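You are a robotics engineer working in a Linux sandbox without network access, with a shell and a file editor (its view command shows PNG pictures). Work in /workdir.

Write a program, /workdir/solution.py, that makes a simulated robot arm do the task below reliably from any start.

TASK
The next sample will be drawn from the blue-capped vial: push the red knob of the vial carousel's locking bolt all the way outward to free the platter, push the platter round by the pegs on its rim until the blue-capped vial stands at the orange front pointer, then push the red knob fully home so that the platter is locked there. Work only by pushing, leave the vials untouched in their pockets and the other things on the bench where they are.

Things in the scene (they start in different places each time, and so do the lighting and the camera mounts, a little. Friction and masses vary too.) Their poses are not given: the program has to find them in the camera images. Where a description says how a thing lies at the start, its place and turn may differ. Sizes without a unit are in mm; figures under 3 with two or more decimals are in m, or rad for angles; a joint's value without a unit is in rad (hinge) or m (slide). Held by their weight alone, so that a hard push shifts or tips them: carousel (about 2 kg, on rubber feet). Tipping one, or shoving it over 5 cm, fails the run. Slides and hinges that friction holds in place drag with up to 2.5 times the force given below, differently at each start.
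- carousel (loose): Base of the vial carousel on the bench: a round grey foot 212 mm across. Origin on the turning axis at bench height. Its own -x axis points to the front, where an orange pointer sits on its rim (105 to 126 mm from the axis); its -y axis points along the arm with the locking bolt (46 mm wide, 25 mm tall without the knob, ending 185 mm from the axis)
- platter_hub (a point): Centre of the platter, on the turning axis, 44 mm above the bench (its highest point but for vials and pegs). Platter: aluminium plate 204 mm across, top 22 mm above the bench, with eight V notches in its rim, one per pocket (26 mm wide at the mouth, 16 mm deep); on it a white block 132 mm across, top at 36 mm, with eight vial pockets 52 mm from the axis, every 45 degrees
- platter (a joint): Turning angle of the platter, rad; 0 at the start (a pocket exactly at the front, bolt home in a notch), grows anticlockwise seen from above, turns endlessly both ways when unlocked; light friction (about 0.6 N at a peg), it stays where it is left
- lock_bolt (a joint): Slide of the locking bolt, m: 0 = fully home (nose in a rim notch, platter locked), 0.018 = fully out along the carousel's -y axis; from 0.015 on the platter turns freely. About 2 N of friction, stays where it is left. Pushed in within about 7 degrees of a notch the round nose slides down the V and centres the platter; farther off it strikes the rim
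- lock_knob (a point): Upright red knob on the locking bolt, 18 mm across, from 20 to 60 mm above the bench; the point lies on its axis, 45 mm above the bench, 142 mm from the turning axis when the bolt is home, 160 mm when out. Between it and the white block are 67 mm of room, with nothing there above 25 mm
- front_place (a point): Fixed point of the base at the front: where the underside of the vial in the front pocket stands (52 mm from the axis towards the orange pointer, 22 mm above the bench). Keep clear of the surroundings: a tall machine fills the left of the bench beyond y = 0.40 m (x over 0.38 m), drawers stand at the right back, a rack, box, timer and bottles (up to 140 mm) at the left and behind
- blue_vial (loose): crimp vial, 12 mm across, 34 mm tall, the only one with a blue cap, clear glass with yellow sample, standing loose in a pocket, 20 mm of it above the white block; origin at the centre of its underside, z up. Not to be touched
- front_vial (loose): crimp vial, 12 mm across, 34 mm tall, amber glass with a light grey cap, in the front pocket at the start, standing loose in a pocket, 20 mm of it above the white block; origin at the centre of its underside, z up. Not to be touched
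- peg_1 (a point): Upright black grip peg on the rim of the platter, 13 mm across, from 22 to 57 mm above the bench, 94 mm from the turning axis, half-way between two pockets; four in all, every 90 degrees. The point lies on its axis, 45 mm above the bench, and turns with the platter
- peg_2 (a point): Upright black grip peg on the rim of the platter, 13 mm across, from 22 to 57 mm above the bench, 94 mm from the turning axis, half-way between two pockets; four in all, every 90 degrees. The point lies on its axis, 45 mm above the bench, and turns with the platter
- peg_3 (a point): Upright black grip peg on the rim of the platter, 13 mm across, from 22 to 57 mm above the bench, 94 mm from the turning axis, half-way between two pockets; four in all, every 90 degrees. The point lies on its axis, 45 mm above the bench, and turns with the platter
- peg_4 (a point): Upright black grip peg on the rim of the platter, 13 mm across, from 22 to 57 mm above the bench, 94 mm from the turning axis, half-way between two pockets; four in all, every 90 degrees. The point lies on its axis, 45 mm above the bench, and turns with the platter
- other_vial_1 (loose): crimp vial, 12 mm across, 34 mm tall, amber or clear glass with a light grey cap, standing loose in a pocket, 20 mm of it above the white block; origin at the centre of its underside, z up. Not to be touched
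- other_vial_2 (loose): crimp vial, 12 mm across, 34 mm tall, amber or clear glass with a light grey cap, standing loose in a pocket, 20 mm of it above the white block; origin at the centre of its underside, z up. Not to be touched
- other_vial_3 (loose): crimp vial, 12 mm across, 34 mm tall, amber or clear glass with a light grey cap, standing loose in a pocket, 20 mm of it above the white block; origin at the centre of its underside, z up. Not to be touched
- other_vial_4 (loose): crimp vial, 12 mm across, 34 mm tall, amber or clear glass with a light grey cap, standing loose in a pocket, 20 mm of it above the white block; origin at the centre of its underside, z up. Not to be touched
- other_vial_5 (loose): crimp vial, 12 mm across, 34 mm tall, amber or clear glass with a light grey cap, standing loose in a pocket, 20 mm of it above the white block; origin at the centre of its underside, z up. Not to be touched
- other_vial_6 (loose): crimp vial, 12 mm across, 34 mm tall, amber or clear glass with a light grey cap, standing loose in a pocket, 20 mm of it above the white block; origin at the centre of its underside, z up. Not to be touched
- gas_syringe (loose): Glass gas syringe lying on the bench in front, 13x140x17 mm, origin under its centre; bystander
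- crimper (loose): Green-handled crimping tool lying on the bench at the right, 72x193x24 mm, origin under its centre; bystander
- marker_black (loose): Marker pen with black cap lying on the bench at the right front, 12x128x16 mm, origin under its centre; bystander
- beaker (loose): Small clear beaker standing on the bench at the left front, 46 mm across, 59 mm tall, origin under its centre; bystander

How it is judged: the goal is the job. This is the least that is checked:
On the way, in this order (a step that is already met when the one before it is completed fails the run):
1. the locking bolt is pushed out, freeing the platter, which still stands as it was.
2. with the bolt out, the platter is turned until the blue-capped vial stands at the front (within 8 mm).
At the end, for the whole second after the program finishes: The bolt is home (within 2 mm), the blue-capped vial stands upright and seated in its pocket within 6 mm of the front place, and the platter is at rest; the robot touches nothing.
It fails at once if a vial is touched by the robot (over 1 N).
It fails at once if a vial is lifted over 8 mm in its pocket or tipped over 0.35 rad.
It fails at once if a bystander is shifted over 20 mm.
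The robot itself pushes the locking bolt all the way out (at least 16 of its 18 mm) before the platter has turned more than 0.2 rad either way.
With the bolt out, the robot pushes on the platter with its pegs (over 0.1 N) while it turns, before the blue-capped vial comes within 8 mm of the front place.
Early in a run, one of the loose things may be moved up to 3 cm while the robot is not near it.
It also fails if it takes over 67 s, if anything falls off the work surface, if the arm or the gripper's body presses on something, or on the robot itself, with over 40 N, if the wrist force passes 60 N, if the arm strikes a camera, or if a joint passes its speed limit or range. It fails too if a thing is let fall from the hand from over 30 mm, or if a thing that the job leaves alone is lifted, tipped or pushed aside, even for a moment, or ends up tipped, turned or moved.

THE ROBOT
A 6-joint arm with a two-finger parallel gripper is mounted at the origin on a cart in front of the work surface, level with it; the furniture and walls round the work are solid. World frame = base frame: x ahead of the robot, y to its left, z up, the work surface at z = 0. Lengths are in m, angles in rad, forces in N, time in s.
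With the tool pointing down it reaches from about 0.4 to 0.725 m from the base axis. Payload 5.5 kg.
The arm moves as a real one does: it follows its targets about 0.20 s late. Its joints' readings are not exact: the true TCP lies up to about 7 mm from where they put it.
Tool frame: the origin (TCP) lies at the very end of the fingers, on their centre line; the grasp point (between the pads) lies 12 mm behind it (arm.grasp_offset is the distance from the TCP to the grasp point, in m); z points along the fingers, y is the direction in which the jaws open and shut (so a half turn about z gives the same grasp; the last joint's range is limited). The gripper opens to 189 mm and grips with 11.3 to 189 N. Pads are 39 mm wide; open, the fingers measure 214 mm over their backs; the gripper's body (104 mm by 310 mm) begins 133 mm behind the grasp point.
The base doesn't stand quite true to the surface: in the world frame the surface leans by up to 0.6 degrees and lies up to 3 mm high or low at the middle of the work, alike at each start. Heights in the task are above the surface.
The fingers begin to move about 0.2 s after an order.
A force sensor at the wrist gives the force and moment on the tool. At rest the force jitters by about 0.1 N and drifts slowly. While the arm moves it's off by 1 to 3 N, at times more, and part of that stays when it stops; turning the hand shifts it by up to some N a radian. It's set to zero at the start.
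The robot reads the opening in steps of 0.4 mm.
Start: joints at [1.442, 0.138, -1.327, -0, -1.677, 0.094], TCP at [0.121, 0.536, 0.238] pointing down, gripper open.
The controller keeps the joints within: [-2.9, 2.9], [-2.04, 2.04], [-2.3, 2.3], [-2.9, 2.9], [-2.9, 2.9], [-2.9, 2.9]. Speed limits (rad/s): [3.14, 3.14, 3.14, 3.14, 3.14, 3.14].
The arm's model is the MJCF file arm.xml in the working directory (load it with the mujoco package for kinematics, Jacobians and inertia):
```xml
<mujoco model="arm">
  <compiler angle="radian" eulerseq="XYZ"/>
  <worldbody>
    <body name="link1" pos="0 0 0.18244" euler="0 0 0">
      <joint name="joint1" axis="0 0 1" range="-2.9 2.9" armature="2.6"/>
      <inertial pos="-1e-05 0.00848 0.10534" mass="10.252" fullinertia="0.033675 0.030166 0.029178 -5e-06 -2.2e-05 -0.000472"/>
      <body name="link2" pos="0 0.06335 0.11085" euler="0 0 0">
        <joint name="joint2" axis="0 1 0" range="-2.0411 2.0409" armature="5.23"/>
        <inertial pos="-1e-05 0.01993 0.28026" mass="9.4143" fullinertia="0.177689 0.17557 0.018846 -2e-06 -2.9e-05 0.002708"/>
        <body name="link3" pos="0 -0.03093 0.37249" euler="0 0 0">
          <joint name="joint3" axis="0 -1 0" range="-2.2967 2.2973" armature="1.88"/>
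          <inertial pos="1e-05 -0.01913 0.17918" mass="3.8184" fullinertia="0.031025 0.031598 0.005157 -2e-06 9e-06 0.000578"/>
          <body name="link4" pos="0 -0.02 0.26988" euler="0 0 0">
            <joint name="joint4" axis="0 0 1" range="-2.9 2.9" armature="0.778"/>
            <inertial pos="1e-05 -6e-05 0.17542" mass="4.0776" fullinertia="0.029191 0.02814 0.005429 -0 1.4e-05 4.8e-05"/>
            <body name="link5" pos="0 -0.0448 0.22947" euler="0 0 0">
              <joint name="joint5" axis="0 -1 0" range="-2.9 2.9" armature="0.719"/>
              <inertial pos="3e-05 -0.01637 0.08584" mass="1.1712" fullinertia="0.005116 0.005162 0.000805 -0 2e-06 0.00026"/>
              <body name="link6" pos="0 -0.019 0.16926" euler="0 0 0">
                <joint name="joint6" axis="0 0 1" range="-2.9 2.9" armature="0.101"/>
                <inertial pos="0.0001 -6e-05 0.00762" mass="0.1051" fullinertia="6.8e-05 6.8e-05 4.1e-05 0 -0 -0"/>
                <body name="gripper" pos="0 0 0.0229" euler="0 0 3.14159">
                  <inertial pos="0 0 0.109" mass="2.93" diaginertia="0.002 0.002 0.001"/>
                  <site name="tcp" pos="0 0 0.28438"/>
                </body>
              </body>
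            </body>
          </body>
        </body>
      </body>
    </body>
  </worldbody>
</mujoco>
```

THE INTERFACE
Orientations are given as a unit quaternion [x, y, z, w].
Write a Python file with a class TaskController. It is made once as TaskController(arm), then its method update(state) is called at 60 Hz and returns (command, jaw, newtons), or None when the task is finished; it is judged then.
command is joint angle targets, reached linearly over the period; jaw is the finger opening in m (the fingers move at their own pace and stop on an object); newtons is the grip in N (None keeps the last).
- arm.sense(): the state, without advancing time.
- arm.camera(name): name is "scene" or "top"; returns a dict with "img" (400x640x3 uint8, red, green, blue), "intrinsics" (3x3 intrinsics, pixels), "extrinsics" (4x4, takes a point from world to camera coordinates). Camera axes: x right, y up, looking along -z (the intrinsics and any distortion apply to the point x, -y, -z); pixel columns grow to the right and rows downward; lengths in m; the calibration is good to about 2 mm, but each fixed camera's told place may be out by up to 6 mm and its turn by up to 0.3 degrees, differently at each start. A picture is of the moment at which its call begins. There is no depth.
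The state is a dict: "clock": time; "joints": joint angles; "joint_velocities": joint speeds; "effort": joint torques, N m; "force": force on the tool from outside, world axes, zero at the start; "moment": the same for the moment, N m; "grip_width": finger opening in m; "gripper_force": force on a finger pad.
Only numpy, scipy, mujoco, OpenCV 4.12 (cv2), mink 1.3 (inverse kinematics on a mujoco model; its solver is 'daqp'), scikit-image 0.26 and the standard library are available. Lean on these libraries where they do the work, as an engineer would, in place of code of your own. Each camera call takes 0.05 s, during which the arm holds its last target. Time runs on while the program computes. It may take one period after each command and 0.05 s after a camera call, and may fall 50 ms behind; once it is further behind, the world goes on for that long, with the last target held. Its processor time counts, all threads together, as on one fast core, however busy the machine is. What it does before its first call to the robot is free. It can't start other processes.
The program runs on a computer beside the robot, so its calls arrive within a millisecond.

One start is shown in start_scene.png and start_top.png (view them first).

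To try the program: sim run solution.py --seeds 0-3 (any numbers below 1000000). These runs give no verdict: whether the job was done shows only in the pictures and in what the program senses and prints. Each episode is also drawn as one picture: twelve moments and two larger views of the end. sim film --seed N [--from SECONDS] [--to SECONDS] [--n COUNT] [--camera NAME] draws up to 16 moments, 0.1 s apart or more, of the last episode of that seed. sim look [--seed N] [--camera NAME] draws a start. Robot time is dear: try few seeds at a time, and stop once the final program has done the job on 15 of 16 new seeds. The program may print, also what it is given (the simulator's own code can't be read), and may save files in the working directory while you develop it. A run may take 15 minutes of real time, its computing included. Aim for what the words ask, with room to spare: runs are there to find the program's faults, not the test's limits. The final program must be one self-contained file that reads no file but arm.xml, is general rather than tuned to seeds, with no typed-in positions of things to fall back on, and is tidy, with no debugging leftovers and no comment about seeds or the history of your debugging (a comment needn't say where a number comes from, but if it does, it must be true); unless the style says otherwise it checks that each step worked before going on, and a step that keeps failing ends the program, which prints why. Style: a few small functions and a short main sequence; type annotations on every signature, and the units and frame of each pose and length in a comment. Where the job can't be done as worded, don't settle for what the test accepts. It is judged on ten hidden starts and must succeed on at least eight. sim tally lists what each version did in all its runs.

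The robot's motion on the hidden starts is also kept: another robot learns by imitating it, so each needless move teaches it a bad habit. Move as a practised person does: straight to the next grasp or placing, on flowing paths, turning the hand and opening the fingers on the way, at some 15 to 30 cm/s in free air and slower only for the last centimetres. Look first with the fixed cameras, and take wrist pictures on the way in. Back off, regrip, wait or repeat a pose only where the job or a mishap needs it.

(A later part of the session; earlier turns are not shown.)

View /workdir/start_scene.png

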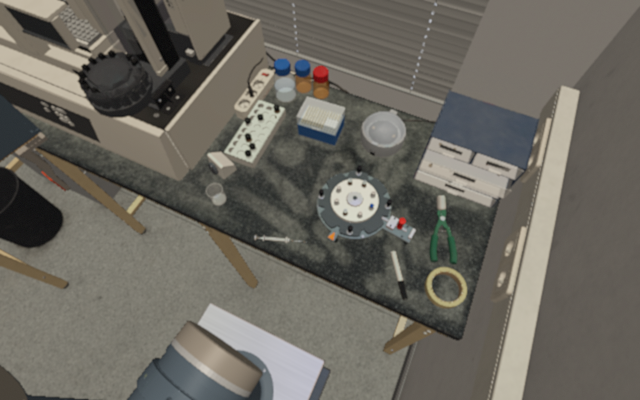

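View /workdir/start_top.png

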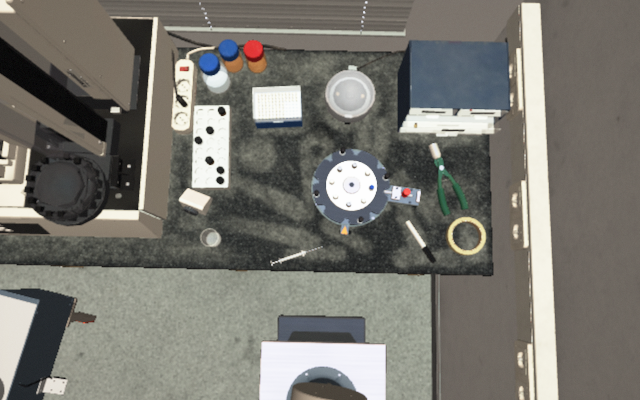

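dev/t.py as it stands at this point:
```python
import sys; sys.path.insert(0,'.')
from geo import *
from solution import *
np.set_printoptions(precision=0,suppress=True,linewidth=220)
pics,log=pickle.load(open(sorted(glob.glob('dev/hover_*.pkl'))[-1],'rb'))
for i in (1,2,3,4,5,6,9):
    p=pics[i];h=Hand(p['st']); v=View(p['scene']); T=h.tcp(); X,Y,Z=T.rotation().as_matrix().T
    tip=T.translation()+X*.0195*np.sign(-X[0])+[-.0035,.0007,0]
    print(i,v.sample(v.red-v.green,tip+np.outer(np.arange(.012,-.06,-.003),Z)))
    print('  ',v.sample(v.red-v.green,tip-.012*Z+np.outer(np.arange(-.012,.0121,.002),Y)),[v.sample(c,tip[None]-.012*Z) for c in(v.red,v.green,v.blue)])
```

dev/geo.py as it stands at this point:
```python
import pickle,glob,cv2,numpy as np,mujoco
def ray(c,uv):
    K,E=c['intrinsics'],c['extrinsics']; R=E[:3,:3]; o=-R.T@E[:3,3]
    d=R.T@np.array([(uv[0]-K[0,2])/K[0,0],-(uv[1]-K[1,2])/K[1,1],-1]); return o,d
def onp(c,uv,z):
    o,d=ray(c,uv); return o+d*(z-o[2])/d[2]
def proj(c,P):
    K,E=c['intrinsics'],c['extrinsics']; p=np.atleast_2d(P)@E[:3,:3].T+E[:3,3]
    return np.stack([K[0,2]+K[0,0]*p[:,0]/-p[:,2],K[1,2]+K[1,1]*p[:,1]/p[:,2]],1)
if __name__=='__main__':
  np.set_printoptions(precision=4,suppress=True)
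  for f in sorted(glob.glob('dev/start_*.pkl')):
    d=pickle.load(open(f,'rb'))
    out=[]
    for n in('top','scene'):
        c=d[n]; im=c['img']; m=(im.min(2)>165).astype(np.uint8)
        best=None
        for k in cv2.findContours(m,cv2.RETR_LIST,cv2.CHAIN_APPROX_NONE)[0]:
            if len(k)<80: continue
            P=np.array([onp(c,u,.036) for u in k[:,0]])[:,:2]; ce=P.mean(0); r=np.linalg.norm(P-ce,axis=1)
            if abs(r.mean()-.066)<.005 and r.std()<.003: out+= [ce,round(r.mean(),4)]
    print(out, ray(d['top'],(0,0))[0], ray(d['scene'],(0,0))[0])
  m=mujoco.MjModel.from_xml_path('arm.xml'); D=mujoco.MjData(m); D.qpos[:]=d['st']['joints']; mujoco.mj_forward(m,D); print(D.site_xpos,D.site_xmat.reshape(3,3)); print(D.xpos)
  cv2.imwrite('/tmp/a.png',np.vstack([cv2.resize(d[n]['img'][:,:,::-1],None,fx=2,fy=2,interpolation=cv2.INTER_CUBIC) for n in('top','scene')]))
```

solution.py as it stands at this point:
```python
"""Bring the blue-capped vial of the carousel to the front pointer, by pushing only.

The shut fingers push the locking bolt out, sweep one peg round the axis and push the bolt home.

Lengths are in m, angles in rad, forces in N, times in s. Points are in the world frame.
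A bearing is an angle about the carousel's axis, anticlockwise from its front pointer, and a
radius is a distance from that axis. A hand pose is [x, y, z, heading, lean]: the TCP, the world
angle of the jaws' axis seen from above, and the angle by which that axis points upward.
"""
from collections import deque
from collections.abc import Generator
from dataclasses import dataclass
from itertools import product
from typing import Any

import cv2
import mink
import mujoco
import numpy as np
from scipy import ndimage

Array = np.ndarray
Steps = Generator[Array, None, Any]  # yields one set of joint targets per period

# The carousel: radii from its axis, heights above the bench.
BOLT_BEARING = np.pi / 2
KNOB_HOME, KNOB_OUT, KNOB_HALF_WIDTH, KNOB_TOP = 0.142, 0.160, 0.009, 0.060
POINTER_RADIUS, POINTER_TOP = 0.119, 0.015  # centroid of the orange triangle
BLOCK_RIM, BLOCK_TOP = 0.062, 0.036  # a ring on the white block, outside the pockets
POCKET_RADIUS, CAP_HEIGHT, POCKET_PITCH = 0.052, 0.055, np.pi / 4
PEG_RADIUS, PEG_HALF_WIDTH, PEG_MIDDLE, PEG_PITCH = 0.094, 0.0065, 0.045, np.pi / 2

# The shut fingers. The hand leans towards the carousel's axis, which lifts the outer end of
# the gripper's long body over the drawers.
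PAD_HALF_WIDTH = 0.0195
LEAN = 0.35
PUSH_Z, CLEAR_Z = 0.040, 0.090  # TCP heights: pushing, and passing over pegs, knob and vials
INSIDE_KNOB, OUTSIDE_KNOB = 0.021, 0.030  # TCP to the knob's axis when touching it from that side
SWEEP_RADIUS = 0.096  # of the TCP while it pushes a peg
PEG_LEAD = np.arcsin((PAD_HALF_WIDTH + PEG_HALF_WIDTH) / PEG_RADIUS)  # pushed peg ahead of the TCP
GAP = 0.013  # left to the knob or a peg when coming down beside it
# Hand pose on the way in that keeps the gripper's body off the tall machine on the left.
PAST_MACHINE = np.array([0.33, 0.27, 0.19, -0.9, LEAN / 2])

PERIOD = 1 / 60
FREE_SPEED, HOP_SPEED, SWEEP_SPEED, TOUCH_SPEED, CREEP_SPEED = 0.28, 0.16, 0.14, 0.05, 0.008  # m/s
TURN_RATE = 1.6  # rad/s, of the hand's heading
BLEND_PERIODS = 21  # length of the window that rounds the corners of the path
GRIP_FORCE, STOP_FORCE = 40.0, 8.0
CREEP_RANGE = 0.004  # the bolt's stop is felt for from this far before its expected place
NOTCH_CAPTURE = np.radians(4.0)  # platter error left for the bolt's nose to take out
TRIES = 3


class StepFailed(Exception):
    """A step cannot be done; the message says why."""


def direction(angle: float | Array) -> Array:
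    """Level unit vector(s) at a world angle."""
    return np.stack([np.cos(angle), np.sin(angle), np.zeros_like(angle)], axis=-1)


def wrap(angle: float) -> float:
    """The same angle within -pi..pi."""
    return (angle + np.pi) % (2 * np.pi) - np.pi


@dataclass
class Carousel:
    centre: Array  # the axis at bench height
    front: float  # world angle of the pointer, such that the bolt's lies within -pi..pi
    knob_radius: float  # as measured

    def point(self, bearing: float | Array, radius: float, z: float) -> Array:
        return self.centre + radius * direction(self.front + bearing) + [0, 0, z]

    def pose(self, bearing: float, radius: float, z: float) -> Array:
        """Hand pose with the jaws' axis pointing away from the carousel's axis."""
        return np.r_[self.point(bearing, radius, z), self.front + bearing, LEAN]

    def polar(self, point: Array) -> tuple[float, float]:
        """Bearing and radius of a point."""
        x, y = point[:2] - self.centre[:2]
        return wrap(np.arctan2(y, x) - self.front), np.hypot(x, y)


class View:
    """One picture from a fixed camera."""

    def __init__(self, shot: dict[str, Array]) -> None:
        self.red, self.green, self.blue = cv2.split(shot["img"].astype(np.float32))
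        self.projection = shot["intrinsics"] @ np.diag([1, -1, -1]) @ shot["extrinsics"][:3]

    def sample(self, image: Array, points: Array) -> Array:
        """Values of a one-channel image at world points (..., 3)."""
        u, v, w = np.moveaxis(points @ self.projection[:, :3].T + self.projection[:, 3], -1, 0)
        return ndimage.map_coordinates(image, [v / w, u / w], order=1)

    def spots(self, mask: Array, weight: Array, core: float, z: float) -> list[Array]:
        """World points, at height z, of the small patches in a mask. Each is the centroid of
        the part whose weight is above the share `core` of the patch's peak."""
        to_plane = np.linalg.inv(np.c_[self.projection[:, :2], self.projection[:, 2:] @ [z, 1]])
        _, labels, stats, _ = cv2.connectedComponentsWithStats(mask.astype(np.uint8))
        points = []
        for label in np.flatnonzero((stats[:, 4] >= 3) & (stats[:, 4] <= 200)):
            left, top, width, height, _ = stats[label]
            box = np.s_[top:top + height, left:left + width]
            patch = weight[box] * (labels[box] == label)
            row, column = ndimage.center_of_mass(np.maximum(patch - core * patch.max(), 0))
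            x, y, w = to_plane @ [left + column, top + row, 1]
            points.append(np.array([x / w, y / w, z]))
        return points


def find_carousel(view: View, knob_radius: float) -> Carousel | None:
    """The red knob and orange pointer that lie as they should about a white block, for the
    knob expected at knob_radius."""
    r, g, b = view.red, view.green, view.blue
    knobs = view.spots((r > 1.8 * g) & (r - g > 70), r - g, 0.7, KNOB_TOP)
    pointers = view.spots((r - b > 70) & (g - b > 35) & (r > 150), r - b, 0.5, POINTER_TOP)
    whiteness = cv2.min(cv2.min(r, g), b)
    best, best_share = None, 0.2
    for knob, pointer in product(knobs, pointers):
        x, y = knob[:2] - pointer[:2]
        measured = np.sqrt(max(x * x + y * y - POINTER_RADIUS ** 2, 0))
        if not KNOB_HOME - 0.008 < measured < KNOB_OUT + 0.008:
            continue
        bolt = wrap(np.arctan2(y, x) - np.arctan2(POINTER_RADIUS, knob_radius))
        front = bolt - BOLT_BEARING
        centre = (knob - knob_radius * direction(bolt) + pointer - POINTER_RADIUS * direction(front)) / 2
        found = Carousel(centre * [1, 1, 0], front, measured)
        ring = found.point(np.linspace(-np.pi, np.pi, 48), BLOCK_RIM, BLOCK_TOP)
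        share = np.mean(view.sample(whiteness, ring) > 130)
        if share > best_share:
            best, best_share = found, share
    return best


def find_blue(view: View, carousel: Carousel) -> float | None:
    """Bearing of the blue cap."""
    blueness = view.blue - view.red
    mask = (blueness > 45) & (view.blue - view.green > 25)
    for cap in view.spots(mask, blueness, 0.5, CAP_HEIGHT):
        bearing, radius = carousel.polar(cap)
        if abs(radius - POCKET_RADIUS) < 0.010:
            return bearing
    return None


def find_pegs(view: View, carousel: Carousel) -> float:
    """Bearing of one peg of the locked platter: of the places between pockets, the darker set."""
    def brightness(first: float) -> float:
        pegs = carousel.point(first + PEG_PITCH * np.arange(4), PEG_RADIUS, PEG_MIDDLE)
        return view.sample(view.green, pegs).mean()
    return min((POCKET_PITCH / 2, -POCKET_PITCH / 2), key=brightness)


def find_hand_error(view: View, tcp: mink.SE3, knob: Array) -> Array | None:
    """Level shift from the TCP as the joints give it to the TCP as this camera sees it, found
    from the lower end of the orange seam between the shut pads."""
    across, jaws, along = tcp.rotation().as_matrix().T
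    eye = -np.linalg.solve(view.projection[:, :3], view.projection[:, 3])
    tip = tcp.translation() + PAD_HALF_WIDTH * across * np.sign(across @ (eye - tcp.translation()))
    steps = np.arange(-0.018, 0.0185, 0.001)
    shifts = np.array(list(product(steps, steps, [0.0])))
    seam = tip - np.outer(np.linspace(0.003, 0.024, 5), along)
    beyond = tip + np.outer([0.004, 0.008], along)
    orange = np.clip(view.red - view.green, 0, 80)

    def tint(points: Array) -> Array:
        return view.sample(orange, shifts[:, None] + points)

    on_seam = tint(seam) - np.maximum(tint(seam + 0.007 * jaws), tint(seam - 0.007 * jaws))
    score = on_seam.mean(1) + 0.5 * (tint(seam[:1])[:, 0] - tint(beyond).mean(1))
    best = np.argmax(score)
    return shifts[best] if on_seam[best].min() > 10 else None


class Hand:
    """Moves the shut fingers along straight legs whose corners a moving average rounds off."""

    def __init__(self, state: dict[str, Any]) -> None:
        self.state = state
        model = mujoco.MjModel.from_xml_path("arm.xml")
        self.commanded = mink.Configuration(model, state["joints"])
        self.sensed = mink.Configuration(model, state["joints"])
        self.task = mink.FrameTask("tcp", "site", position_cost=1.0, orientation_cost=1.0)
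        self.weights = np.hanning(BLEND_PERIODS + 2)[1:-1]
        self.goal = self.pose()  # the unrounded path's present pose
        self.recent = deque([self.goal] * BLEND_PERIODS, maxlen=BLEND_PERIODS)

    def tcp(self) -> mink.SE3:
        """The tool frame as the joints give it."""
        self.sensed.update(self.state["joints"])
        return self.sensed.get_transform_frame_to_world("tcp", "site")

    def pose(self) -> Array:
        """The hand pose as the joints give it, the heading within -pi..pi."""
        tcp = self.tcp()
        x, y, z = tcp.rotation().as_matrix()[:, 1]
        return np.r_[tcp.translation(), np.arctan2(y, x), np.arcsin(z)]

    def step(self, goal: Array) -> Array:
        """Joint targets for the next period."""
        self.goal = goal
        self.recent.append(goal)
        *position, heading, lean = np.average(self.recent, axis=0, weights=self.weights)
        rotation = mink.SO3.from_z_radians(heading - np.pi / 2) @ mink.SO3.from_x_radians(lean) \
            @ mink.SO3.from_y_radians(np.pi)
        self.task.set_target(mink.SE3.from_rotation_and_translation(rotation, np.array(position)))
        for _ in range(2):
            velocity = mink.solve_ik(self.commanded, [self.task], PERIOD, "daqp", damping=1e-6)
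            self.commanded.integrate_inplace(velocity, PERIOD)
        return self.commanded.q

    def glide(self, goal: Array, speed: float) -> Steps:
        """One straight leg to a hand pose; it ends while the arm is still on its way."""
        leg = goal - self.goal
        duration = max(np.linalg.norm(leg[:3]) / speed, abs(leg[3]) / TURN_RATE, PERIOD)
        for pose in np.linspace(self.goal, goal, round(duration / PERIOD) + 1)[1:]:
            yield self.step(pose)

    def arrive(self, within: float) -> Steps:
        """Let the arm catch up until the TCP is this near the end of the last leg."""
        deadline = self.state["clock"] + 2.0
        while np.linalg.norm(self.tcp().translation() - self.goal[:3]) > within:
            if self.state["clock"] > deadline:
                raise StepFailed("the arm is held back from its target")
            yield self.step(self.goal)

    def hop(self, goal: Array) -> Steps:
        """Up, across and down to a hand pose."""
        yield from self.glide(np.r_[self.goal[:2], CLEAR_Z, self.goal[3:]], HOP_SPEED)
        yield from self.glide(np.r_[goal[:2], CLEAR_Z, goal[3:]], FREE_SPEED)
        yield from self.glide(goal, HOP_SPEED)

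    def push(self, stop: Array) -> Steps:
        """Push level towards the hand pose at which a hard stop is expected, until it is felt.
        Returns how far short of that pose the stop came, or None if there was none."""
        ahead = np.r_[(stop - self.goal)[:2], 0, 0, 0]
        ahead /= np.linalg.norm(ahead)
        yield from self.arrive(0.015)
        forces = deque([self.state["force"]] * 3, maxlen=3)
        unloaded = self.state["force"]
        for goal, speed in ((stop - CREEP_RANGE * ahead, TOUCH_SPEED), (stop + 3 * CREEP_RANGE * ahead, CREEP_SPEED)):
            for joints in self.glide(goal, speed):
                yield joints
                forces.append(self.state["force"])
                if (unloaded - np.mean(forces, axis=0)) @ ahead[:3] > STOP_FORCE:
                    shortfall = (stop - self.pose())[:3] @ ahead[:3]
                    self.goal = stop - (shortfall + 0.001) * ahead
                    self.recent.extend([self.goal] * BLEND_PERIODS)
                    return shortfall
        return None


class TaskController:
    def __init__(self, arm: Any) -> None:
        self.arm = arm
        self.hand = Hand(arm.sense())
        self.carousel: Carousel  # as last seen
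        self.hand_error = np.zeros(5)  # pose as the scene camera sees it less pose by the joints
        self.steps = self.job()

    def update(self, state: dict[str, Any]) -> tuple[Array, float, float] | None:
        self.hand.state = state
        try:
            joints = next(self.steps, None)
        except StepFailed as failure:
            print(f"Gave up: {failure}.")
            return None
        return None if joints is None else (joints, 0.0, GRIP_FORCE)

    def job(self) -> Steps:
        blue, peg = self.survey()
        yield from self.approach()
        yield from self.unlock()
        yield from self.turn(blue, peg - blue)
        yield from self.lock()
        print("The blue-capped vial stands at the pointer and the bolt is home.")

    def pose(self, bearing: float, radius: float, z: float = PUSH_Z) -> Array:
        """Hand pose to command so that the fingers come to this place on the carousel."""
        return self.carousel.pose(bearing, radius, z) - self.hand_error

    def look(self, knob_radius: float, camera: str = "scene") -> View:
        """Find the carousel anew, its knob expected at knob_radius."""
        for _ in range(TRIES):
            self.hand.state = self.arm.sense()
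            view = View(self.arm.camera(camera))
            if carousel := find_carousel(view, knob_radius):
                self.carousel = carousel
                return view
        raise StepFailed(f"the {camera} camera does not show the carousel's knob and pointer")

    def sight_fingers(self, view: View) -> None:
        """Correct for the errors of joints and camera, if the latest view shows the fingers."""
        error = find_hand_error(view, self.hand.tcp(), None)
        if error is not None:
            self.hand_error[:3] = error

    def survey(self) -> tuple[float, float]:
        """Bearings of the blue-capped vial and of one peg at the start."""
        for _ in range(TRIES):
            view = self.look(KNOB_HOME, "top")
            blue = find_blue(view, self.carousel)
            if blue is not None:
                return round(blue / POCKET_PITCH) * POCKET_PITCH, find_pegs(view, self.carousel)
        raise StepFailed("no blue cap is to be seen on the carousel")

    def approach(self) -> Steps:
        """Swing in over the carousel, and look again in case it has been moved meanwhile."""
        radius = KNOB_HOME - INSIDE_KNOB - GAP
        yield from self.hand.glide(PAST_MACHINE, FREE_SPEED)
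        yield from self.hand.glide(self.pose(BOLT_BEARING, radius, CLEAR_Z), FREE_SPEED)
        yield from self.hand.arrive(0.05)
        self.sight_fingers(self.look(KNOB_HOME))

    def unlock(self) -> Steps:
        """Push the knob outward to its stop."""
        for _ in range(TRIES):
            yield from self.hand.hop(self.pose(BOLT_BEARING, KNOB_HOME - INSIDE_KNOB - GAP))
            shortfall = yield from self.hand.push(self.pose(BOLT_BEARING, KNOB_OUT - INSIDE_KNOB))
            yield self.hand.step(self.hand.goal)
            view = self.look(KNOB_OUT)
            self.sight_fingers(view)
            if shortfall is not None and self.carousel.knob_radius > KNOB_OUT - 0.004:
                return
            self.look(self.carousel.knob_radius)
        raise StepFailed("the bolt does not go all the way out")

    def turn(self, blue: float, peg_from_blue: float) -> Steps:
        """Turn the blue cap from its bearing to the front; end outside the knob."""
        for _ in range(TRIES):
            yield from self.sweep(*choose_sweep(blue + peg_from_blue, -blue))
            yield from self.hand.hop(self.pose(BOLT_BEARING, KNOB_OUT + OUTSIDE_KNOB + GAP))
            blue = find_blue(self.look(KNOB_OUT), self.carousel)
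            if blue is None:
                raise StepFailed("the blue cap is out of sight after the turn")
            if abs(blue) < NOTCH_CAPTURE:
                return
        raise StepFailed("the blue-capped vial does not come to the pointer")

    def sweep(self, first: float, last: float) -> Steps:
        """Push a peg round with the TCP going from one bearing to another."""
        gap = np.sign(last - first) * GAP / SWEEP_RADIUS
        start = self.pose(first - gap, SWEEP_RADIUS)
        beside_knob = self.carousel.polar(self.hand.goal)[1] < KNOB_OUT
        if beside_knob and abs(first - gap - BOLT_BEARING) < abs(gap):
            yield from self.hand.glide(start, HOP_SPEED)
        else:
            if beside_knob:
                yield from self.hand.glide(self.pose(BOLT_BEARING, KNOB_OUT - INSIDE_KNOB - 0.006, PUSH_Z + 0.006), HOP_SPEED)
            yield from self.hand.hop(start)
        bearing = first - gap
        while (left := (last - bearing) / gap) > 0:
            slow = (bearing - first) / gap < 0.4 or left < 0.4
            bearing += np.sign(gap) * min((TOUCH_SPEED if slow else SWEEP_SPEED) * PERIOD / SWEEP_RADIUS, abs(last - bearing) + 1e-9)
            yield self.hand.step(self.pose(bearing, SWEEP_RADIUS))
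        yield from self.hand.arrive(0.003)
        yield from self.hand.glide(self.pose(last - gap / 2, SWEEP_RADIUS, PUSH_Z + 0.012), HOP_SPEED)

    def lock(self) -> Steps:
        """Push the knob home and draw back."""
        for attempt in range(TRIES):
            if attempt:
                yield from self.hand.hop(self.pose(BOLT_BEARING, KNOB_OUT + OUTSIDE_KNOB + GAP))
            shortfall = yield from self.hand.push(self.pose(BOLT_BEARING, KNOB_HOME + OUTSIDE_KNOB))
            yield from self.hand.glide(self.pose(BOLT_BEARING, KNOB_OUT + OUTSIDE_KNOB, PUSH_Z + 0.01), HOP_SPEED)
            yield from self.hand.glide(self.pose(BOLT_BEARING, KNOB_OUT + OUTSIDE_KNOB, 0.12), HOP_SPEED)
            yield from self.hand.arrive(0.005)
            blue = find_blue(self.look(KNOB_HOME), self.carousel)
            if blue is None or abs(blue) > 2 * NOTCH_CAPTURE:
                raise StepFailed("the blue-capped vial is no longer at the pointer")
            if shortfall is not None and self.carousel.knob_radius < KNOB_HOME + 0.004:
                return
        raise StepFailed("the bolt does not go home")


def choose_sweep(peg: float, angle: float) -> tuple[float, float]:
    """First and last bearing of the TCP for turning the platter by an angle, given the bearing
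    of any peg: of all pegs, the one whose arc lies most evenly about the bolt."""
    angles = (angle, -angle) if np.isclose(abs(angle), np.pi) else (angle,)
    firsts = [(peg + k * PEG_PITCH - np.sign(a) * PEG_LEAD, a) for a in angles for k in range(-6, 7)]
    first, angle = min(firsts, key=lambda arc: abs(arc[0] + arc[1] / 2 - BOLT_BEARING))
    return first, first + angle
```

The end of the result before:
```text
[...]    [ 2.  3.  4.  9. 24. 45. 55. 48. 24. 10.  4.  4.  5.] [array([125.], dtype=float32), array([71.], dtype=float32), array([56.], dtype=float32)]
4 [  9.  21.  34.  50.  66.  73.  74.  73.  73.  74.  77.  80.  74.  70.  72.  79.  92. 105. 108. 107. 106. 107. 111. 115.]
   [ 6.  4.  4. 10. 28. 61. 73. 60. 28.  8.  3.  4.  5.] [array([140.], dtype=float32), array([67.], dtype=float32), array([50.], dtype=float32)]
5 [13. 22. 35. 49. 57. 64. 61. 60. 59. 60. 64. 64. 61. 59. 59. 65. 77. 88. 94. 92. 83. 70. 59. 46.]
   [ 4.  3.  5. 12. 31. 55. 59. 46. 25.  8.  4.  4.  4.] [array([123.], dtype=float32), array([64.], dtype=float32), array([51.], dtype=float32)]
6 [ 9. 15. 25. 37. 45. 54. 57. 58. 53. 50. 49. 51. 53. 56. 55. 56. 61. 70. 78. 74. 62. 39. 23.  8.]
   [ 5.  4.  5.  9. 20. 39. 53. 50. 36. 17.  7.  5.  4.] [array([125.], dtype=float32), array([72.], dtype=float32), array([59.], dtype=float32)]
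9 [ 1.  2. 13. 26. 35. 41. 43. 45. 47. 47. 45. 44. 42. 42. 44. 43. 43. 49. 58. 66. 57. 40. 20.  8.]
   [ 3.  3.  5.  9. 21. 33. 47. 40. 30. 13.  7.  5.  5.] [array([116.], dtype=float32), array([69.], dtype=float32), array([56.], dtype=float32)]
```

```bash
cd /workdir; python - <<'E'
s=open('solution.py').read()
a=s.index('def find_hand_error'); b=s.index('class Hand:')
s=s[:a]+'''def find_hand_error(view: View, tcp: mink.SE3) -> Array | None:
    """Level shift from the TCP as the joints give it to the TCP as this camera sees it, found
    by matching the lower end of the orange seam between the shut pads."""
    across, jaws, along = tcp.rotation().as_matrix().T
    tip = tcp.translation() + PAD_HALF_WIDTH * across * np.sign(across @ (view.eye - tcp.translation()))
    aside, beyond = np.array(list(product(np.linspace(-0.006, 0.006, 5), np.linspace(-0.021, 0.012, 12)))).T
    patch = tip + np.outer(aside, jaws) + np.outer(beyond, along)
    blurred_seam = np.exp(-(aside / 0.0045) ** 2) * special.ndtr(-beyond / 0.005)
    steps = np.linspace(-0.018, 0.018, 37)
    shifts = np.array(list(product(steps, steps, [0.0])))
    seen = view.sample(view.red - view.green, shifts[:, None] + patch)
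    match = cv2.matchTemplate(seen, np.float32([blurred_seam]), cv2.TM_CCOEFF_NORMED).ravel()
    match[np.ptp(seen, axis=1) < 20] = 0
    print("match", match.max())
    return shifts[match.argmax()] if match.max() > 0.8 else None


'''+s[b:]
s=s.replace("from scipy import ndimage","from scipy import ndimage, special")
s=s.replace('''shot["extrinsics"][:3]
''','''shot["extrinsics"][:3]
        self.eye = np.linalg.inv(shot["extrinsics"])[:3, 3]
''')
s=s.replace("self.hand.tcp(), None)","self.hand.tcp())")
s=s.replace("        self.arm = arm\n","        cv2.setNumThreads(1)\n        self.arm = arm\n")
open('solution.py','w').write(s)
E
cat > dev/t.py <<'E'
import sys; sys.path.insert(0,'.')
from geo import *
from solution import *
import time
np.set_printoptions(precision=1,suppress=True,linewidth=180)
pics,log=pickle.load(open(sorted(glob.glob('dev/hover_*.pkl'))[-1],'rb'))
for p in pics:
    h=Hand(p['st']); v=View(p['scene']); t=time.time(); e=find_hand_error(v,h.tcp()); t=time.time()-t
    print(None if e is None else e*1e3,round(t,3))
E
python dev/t.py
cat > dev/tail.py <<'E'


import pickle, time
_Base = TaskController
class _Arm:
    def __init__(s, arm, o): s.a=arm; s.o=o
    def sense(s): return s.a.sense()
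    def camera(s, n):
        c=s.a.camera(n); s.o.pics.append((n,s.o.hand.state,c)); return c
_push=Hand.push
def _p(s,stop):
    r=yield from _push(s,stop); print('t%.2f shortfall'%s.state['clock'],None if r is None else round(r*1e3,1)); return r
Hand.push=_p
_fb=find_blue
def find_blue(v,c):
    b=_fb(v,c); print('   blue',None if b is None else round(np.degrees(b),1)); return b
class TaskController(_Base):
    def __init__(s, arm):
        s.pics=[]; s.log=[]; super().__init__(_Arm(arm,s))
    def look(s,*a):
        v=super().look(*a); c=s.carousel
        print('t%.2f'%s.hand.state['clock'],'centre',np.round(c.centre[:2]*1e3,1),'yaw %.1f knob %.1f'%(np.degrees(c.front)+180,c.knob_radius*1e3)); return v
    def sight_fingers(s,v):
        super().sight_fingers(v); print('   hand error',np.round(s.hand_error[:2]*1e3,1))
    def update(s,st):
        r=super().update(st)
        s.log.append((st,s.hand.goal,s.hand.pose(),s.carousel if hasattr(s,'carousel') else None,s.hand_error.copy()))
        if r is None:
            f=f'/workdir/dev/run_{time.time_ns()}.pkl'; print(f); pickle.dump((s.pics,[(a,b,c,d and (d.centre,d.front),e) for a,b,c,d,e in s.log]),open(f,'wb'))
        return r
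E
cat solution.py dev/tail.py > dev/dbg.py; sim run dev/dbg.py --seeds 0-1
```

```text
match 0.0
None 0.134
match 0.9899755
[-4. -1.  0.] 0.013
match 0.9804901
[-3.  1.  0.] 0.01
match 0.9874182
[-6.  0.  0.] 0.01
match 0.98004526
[-6.  1.  0.] 0.009
match 0.98377174
[-7.  1.  0.] 0.01
match 0.98579925
[-6.  0.  0.] 0.009
match 0.0
None 0.012
match 0.88039464
[-7.  0.  0.] 0.011
match 0.9747979
[-5. -1.  0.] 0.011
seed 0: ran (15.1 s)
  peaks (forces smoothed over 0.04 s; joint_speed as a share of its limit): {'wrist_N': 11.31, 'joint_speed': 0.47}
  printed:
    t0.00 centre [553.7  71.8] yaw -28.0 knob 141.2
       blue 90.3
    t2.73 centre [547.4  72. ] yaw -27.5 knob 143.6
    match 0.8395638
       hand error [-4.  0.]
    t5.97 shortfall None
    t5.98 centre [543.   63.2] yaw -27.6 knob 161.4
    match 0.79973626
       hand error [-4.  0.]
    t6.03 centre [542.8  63.9] yaw -27.3 knob 161.4
    t9.27 shortfall -4.7
    t9.28 centre [540.2  58.4] yaw -28.0 knob 161.1
    match 0.8128401
       hand error [-6.  0.]
    Gave up: the scene camera does not show the carousel's knob and pointer.
    /workdir/dev/run_1799219003554002251.pkl
seed 1: ran (17.25 s, 0.05 s of it while the program computed)
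  peaks (forces smoothed over 0.04 s; joint_speed as a share of its limit): {'wrist_N': 8.62, 'joint_speed': 0.51}
  printed:
    t0.00 centre [521.3  66.1] yaw 25.7 knob 140.9
       blue 45.2
    t2.88 centre [527.4  59.4] yaw 25.9 knob 141.8
    match 0.9916363
       hand error [-1.  1.]
    t5.10 shortfall -0.5
    t5.12 centre [527.9  58.9] yaw 25.9 knob 160.2
    match 0.98314935
       hand error [-2.  2.]
    t8.65 centre [527.9  58.6] yaw 26.0 knob 160.5
       blue -1.2
    t11.53 shortfall None
    t12.58 centre [522.9  67.1] yaw 26.0 knob 141.2
       blue -0.3
    t14.93 shortfall -0.1
    t15.90 centre [522.9  67.6] yaw 25.9 knob 140.8
       blue -0.6
    The blue-capped vial stands at the pointer and the bolt is home.
    /workdir/dev/run_1799219004549976514.pkl
seed 0 drawn, picture: /workdir/pics/film_11_0.png
seed 1 drawn, picture: /workdir/pics/film_11_1.png
2 run
```

```bash
cd /workdir; cat > dev/plot.py <<'E'
import sys,pickle,glob,cv2,numpy as np
fs=sorted(glob.glob('dev/run_*.pkl'))[-int(sys.argv[1]):]
rows=[]
for f in fs:
    pics,log=pickle.load(open(f,'rb')); c0=[l[3] for l in log if l[3]][200]
    o=np.array([np.cos(c0[1]+np.pi/2),np.sin(c0[1]+np.pi/2),0]); s=np.cross([0,0,1],o)
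    t=np.array([l[0]['clock'] for l in log]); F=np.array([l[0]['force'] for l in log]); P=np.array([l[2][:3] for l in log])
    H=400 if len(fs)<5 else 240; im=np.full((H,1900,3),255,np.uint8); X=(t-2.5)*130
    for k in range(-12,13,2): y=int(H/2-k*H/26); cv2.line(im,(0,y),(1900,y),(225,)*3 if k else (0,0,0)); cv2.putText(im,str(k),(0,y),0,.35,(0,0,0))
    for k in range(3,18): x=int((k-2.5)*130); cv2.line(im,(x,0),(x,H),(225,)*3); cv2.putText(im,str(k),(x,12),0,.4,(0,0,0))
    V=np.r_[0,np.linalg.norm(np.diff(P,axis=0),axis=1)/np.diff(t)]
    for v,col in((F@o,(0,0,255)),(F@s,(0,170,0)),(F[:,2],(255,100,0)),(((P-c0[0])@o-.15)*200,(0,0,0)),(V*40-12,(200,0,200))):
        cv2.polylines(im,[np.c_[X,H/2-v*H/26].astype(np.int32)],False,col,1,cv2.LINE_AA)
    cv2.putText(im,f[-10:-4],(30,30),0,.5,(0,0,0)); rows.append(im)
cv2.imwrite('/tmp/a.png',np.vstack(rows))
E
python dev/plot.py 2
```

View /tmp/a.png

View /workdir/pics/film_11_1.png

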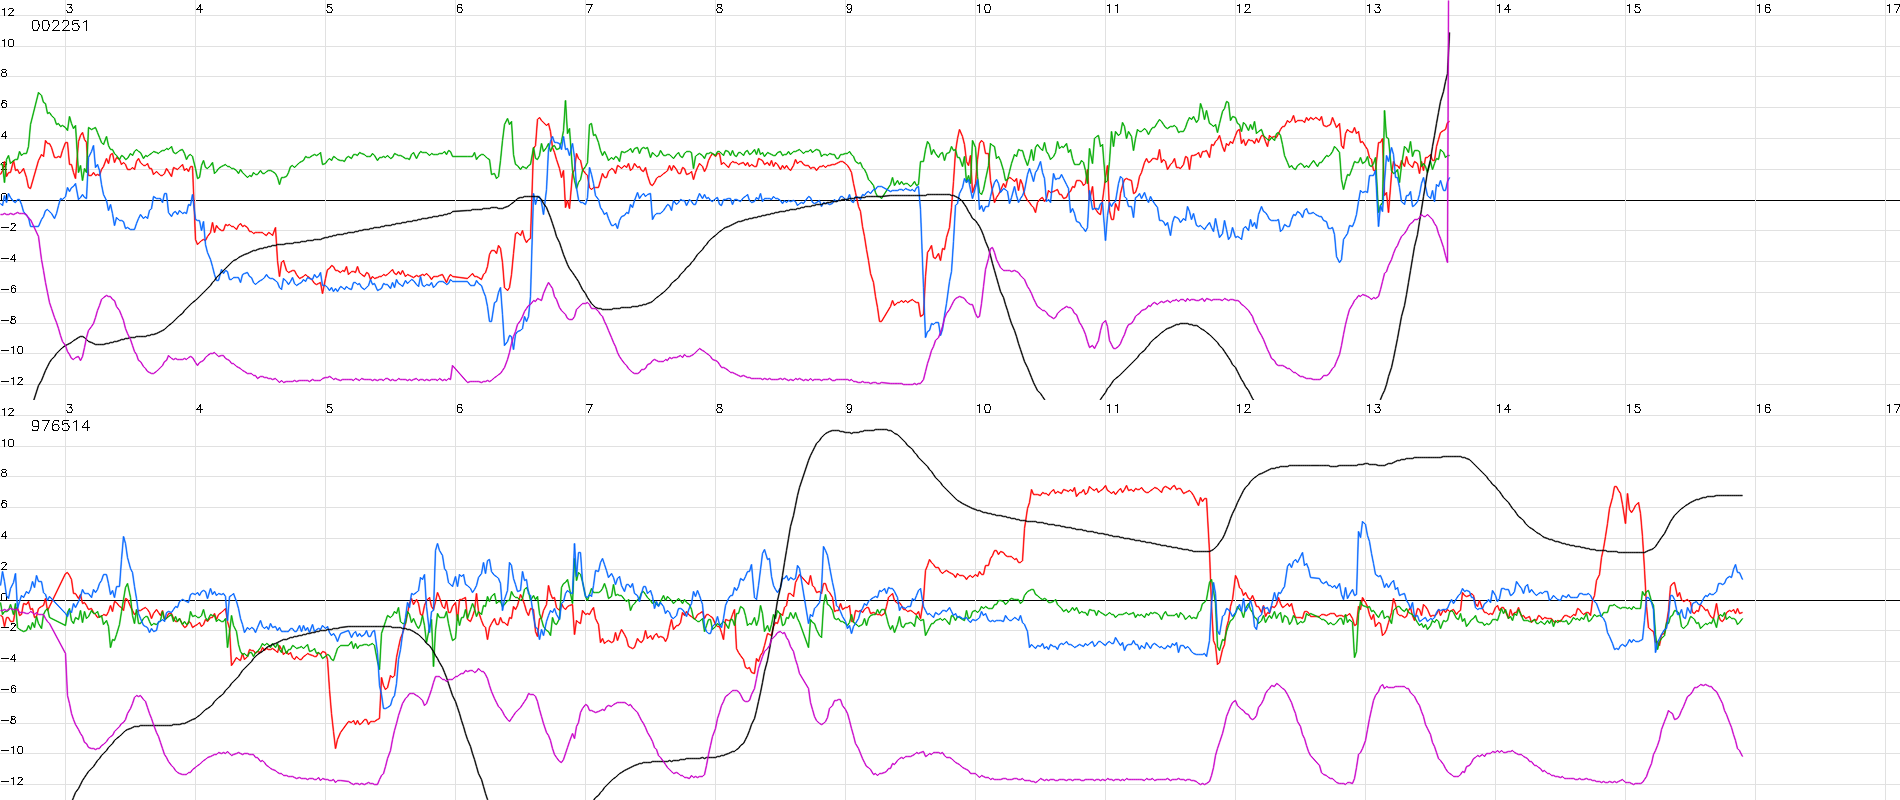

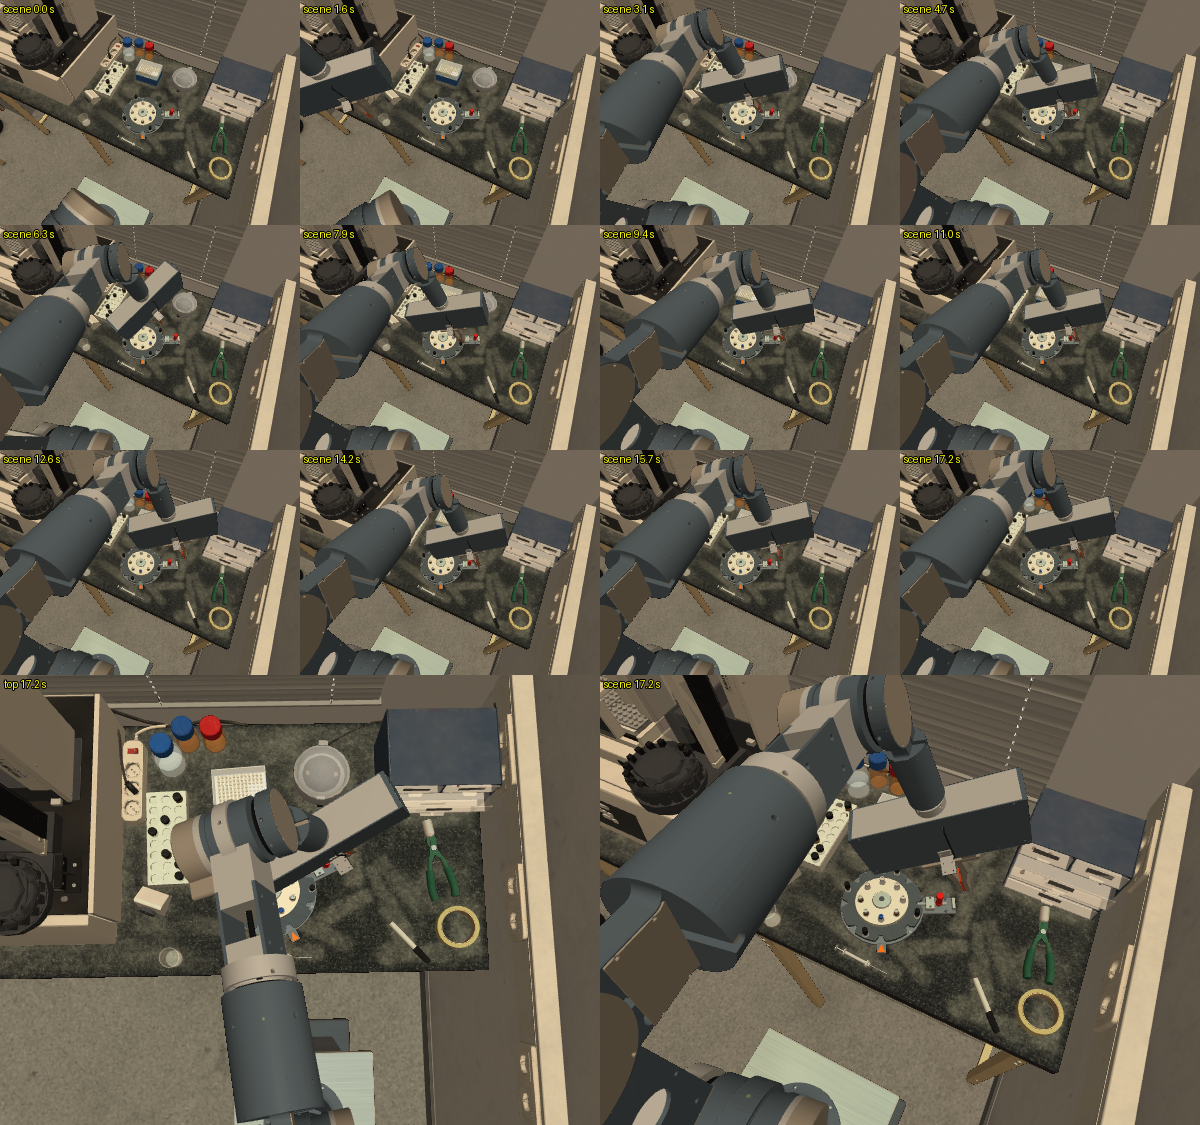

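```bash
cd /workdir; cat > dev/pics.py <<'E'
import sys; sys.path.insert(0,'.')
from geo import *
from solution import *
fs=sorted(glob.glob('dev/run_*.pkl'))[-int(sys.argv[1]):]; rows=[]; S=3
def box(im,c,T,lo,hi,o):
    P=np.array(list(product(*zip(lo,hi)))); u=(proj(c,P@T.rotation().as_matrix().T+T.translation())-o+.5)*S
    cv2.polylines(im,[cv2.convexHull(u.astype(np.int32))],True,(0,255,0))
for f in fs:
    pics,log=pickle.load(open(f,'rb')); t=[]
    c0=[l[3] for l in log if l[3]][200]
    for n,st,c in pics[1:6]:
        if n!='scene': continue
        o=proj(c,c0[0])[0].astype(int)-[45,55]
        im=cv2.resize(c['img'][o[1]:o[1]+110,o[0]:o[0]+130,::-1],None,fx=S,fy=S,interpolation=cv2.INTER_CUBIC)
        if len(sys.argv)>2:
            T=Hand(st).tcp(); box(im,c,T,(-.035,-.155,-.255),(.035,.155,-.145),o); box(im,c,T,(-.1,-.015,-.15),(-.06,.015,-.13),o)
        t.append(im)
    rows.append(np.hstack(t+[t[0]*0]*(5-len(t))))
cv2.imwrite('/tmp/b.png',np.vstack(rows))
E
python dev/pics.py 2 b; python - <<'E'
import pickle,glob,numpy as np
np.set_printoptions(precision=1,suppress=True,linewidth=200)
for f,(a,b) in zip(sorted(glob.glob('dev/run_*.pkl')),((3.3,5.2),(9,10.8))):
    pics,log=pickle.load(open(f,'rb'))
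    for l in log[::4]:
        if a<l[0]['clock']<b: print('%.2f'%l[0]['clock'],l[1][:3]*1e3,l[2][:3]*1e3,l[0]['force'],l[0]['joint_velocities']*100)
E
```

View /tmp/b.png

```text
3.37 [501.5 -23.7  40. ] [504.  -22.4  61.5] [ 1.5 -4.2 -0.9] [ -0.3  10.1 -16.7  -0.5  23.6   5.6]
3.43 [501.1 -24.5  40. ] [503.1 -22.8  53.3] [ 1.5 -3.4 -1.3] [ -0.3   8.  -12.9  -0.6  18.    4.5]
3.50 [499.5 -27.5  40. ] [502.4 -23.1  47.5] [ 1.8 -3.1 -1.9] [-0.1  5.3 -8.4 -0.3 11.8  2.8]
3.57 [498.  -30.5  40. ] [502.  -23.3  44.1] [ 1.6 -3.8 -1.2] [-0.3  2.7 -4.7 -0.4  6.8  1.7]
3.63 [496.4 -33.5  40. ] [501.8 -23.6  42.2] [ 1.4 -3.4 -1.2] [-0.5  0.5 -3.3 -0.2  4.1  0.3]
3.70 [494.8 -36.4  40. ] [501.4 -24.1  41.1] [ 1.9 -3.1  0.1] [-1.4 -0.1 -3.8 -0.6  2.9 -0.1]
3.77 [493.3 -39.4  40. ] [500.5 -25.4  39.9] [ 2.1 -3.   0.4] [-3.   0.1 -5.7 -1.   2.6  0. ]
3.83 [491.7 -42.4  40. ] [498.9 -27.3  38.6] [ 1.8 -3.3 -0.8] [-4.4 -4.2 -8.  -0.9  2.8 -3.3]
3.90 [490.2 -45.4  40. ] [497.6 -29.7  38.3] [ 1.8 -3.6 -0.9] [-5.4 -7.3 -8.7 -1.6  3.  -5.1]
3.97 [488.9 -47.8  40. ] [496.4 -32.3  38.6] [ 1.6 -3.3 -0.4] [-6.  -8.3 -9.2 -1.4  3.3 -5.4]
4.03 [488.7 -48.3  40. ] [495.4 -34.6  38.8] [ 2.5  1.8 -1.3] [-5.8 -8.9 -9.7 -0.1  4.5 -5.6]
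4.10 [488.4 -48.7  40. ] [494.1 -37.   39. ] [ 2.9  1.2 -3.4] [ -6.   -8.6 -10.   -2.1   3.3  -5.4]
4.17 [488.2 -49.2  40. ] [492.6 -40.   39.2] [ 2.4  0.6 -5.2] [-5.8 -7.9 -9.5 -1.6  3.  -5.3]
4.23 [487.9 -49.7  40. ] [491.2 -42.8  39.4] [ 2.8  0.3 -4.6] [-5.4 -6.9 -7.8 -1.9  2.2 -4.5]
4.30 [487.7 -50.2  40. ] [490.1 -45.   39.6] [ 2.6  0.6 -5.1] [-3.9 -5.  -5.9 -1.3  1.8 -3.5]
4.37 [487.4 -50.6  40. ] [489.4 -46.6  39.7] [ 2.4  0.7 -4.9] [-2.8 -3.5 -4.1 -1.1  1.3 -2.4]
4.43 [487.2 -51.1  40. ] [488.9 -47.7  39.8] [ 2.3  1.1 -5.1] [-1.9 -2.5 -2.7 -0.6  0.9 -1.7]
4.50 [487.  -51.6  40. ] [488.5 -48.5  39.8] [ 2.7  1.  -5.2] [-1.4 -2.  -2.1 -0.3  0.6 -1.5]
4.57 [486.7 -52.   40. ] [488.1 -49.2  39.9] [ 2.7  1.  -5. ] [-1.3 -1.6 -1.9 -0.5  0.6 -1.2]
4.63 [486.5 -52.5  40. ] [487.9 -49.7  39.9] [ 3.2  2.8 -5.4] [-1.1 -1.4 -1.4  0.2  1.3 -0.9]
4.70 [486.2 -53.   40. ] [487.8 -50.   39.9] [ 3.5  3.4 -5.3] [-1.1 -1.4 -1.5 -0.   0.9 -1. ]
4.77 [486.  -53.5  40. ] [487.7 -50.3  39.9] [ 4.   3.1 -5.4] [-1.1 -1.4 -1.6  0.3  0.9 -0.9]
4.83 [485.7 -53.9  40. ] [487.5 -50.7  39.8] [ 4.6  3.2 -5.2] [-1.  -1.3 -1.5  0.1  0.7 -0.8]
4.90 [485.5 -54.4  40. ] [487.3 -51.   39.8] [ 5.   3.3 -5.1] [-1.  -1.4 -1.3 -0.2  0.8 -0.7]
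4.97 [485.2 -54.9  40. ] [487.1 -51.4  39.8] [ 5.2  3.3 -4.7] [-1.1 -1.2 -1.3  0.   0.4 -1.1]
5.03 [485.  -55.4  40. ] [486.8 -52.1  39.9] [ 4.4  2.7 -5.9] [-1.2 -1.1 -1.8 -0.9  0.4 -0.9]
5.10 [484.7 -55.8  40. ] [486.6 -52.7  39.9] [ 4.5  2.8 -5.9] [-1.  -1.2 -1.7 -0.3  0.8 -0.7]
5.17 [484.5 -56.3  40. ] [486.4 -53.1  39.9] [ 4.5  2.5 -5.6] [-1.2 -1.4 -1.6 -0.2  0.3 -1. ]
9.05 [ 617.  -122.7   40. ] [ 620.  -122.7   49. ] [-1.5  0.9 -2.2] [-1.3  6.7 -9.8 -2.4 13.   4.9]
9.12 [ 615.6 -119.7   40. ] [ 619.3 -123.6   44.8] [-1.8 -0.1 -0.7] [-0.5  3.9 -5.9 -3.5  7.9  3.2]
9.18 [ 614.1 -116.7   40. ] [ 619.  -124.2   42.7] [-1.3 -0.1 -0.1] [-0.   1.7 -3.7 -2.2  4.4  2.2]
9.25 [ 612.7 -113.7   40. ] [ 618.7 -124.5   41.5] [-0.9  0.6  0.2] [ 0.  -0.  -3.3 -1.5  2.   2.8]
9.32 [ 611.3 -110.7   40. ] [ 617.9 -124.9   40.6] [-1.2 -0.1  0.4] [ 0.3 -0.  -3.4 -1.6  0.5  4.2]
9.38 [ 609.8 -107.6   40. ] [ 616.5 -124.4   39.4] [-1.9 -0.9  0.6] [ 4.7 -0.1 -4.6 -0.9 -0.   5.7]
9.45 [ 608.4 -104.6   40. ] [ 615.1 -122.3   38. ] [-1.9 -0.2 -0.5] [ 7.3 -2.7 -5.4 -0.7  0.   7. ]
9.52 [ 607.  -101.6   40. ] [ 614.3 -119.4   37.9] [-1.7  0.   0.1] [ 8.8 -5.  -5.5 -0.9 -0.   7.5]
9.58 [ 606.7 -101.1   40. ] [ 613.8 -116.1   38.3] [-1.7  0.5  0.7] [ 9.3 -6.  -5.4 -1.  -0.1  8. ]
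9.65 [ 606.5 -100.7   40. ] [ 613.  -113.    38.8] [-0.5 -3.2 -0.9] [ 9.2 -6.  -5.4 -1.1 -2.7  8.3]
9.72 [ 606.3 -100.2   40. ] [ 611.5 -109.9   39.2] [-0.2 -2.4 -0.9] [ 9.2 -5.3 -5.2 -0.4 -3.2  8. ]
9.78 [606.  -99.7  40. ] [ 610.1 -107.    39.5] [-0.4 -2.3 -0.8] [ 8.  -4.9 -4.6 -0.7 -2.7  7.1]
9.85 [605.8 -99.2  40. ] [ 608.9 -104.5   39.7] [-0.6 -1.9 -0.9] [ 6.  -3.5 -3.7 -0.2 -2.3  5.5]
9.92 [605.6 -98.7  40. ] [ 608.  -102.8   39.8] [-0.5 -1.9 -1.2] [ 4.3 -2.5 -2.5 -0.1 -1.5  3.9]
9.98 [605.4 -98.2  40. ] [ 607.4 -101.6   39.9] [-0.  -1.7 -1.2] [ 3.2 -1.8 -1.8 -0.1 -1.1  2.8]
10.05 [605.1 -97.8  40. ] [ 606.9 -100.7   40. ] [ 0.3 -1.7 -0.7] [ 2.2 -1.3 -1.3 -0.2 -0.8  2.1]
10.12 [604.9 -97.3  40. ] [ 606.6 -100.1   40. ] [ 0.7 -2.7 -1.4] [ 1.8 -0.9 -1.1 -0.4 -0.4  1.8]
10.18 [604.7 -96.8  40. ] [606.3 -99.6  40. ] [ 1.2 -2.7 -1.4] [ 1.6 -0.9 -1.1 -0.1 -0.5  1.7]
10.25 [604.4 -96.3  40. ] [606.  -99.   40.1] [ 1.1 -2.6 -1.2] [ 1.7 -0.7 -0.8 -0.  -0.7  1.5]
10.32 [604.2 -95.8  40. ] [605.7 -98.5  40. ] [ 1.2 -2.4 -1.2] [ 1.7 -0.7 -0.7  0.1 -0.6  1.5]
10.38 [604.  -95.4  40. ] [605.4 -98.   40. ] [ 2.3 -4.1 -1.6] [ 1.2 -0.7 -0.9 -0.2 -0.4  1.6]
10.45 [603.8 -94.9  40. ] [605.3 -97.8  40.1] [ 3.6 -5.9 -3. ] [ 1.1 -0.6 -0.9 -1.1 -0.2  1.5]
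10.52 [603.5 -94.4  40. ] [605.1 -97.5  40.1] [ 3.1 -6.3 -2.8] [ 1.5 -0.6 -0.9 -0.1 -0.7  1.3]
10.58 [603.3 -93.9  40. ] [604.8 -97.1  40.1] [ 2.9 -6.3 -2.9] [ 1.3 -0.8 -0.9 -0.2 -0.4  1.6]
10.65 [603.1 -93.4  40. ] [604.5 -96.7  40.1] [ 2.7 -6.5 -2.9] [ 1.4 -0.8 -0.9 -0.2 -0.6  1.3]
10.72 [602.8 -92.9  40. ] [604.2 -96.3  40.1] [ 2.3 -6.7 -2.9] [ 1.4 -0.7 -0.8 -0.2 -0.5  1.5]
10.78 [602.6 -92.5  40. ] [604.  -95.8  40.1] [ 2.5 -6.3 -3. ] [ 1.4 -0.7 -0.9 -0.1 -0.4  1.3]
```

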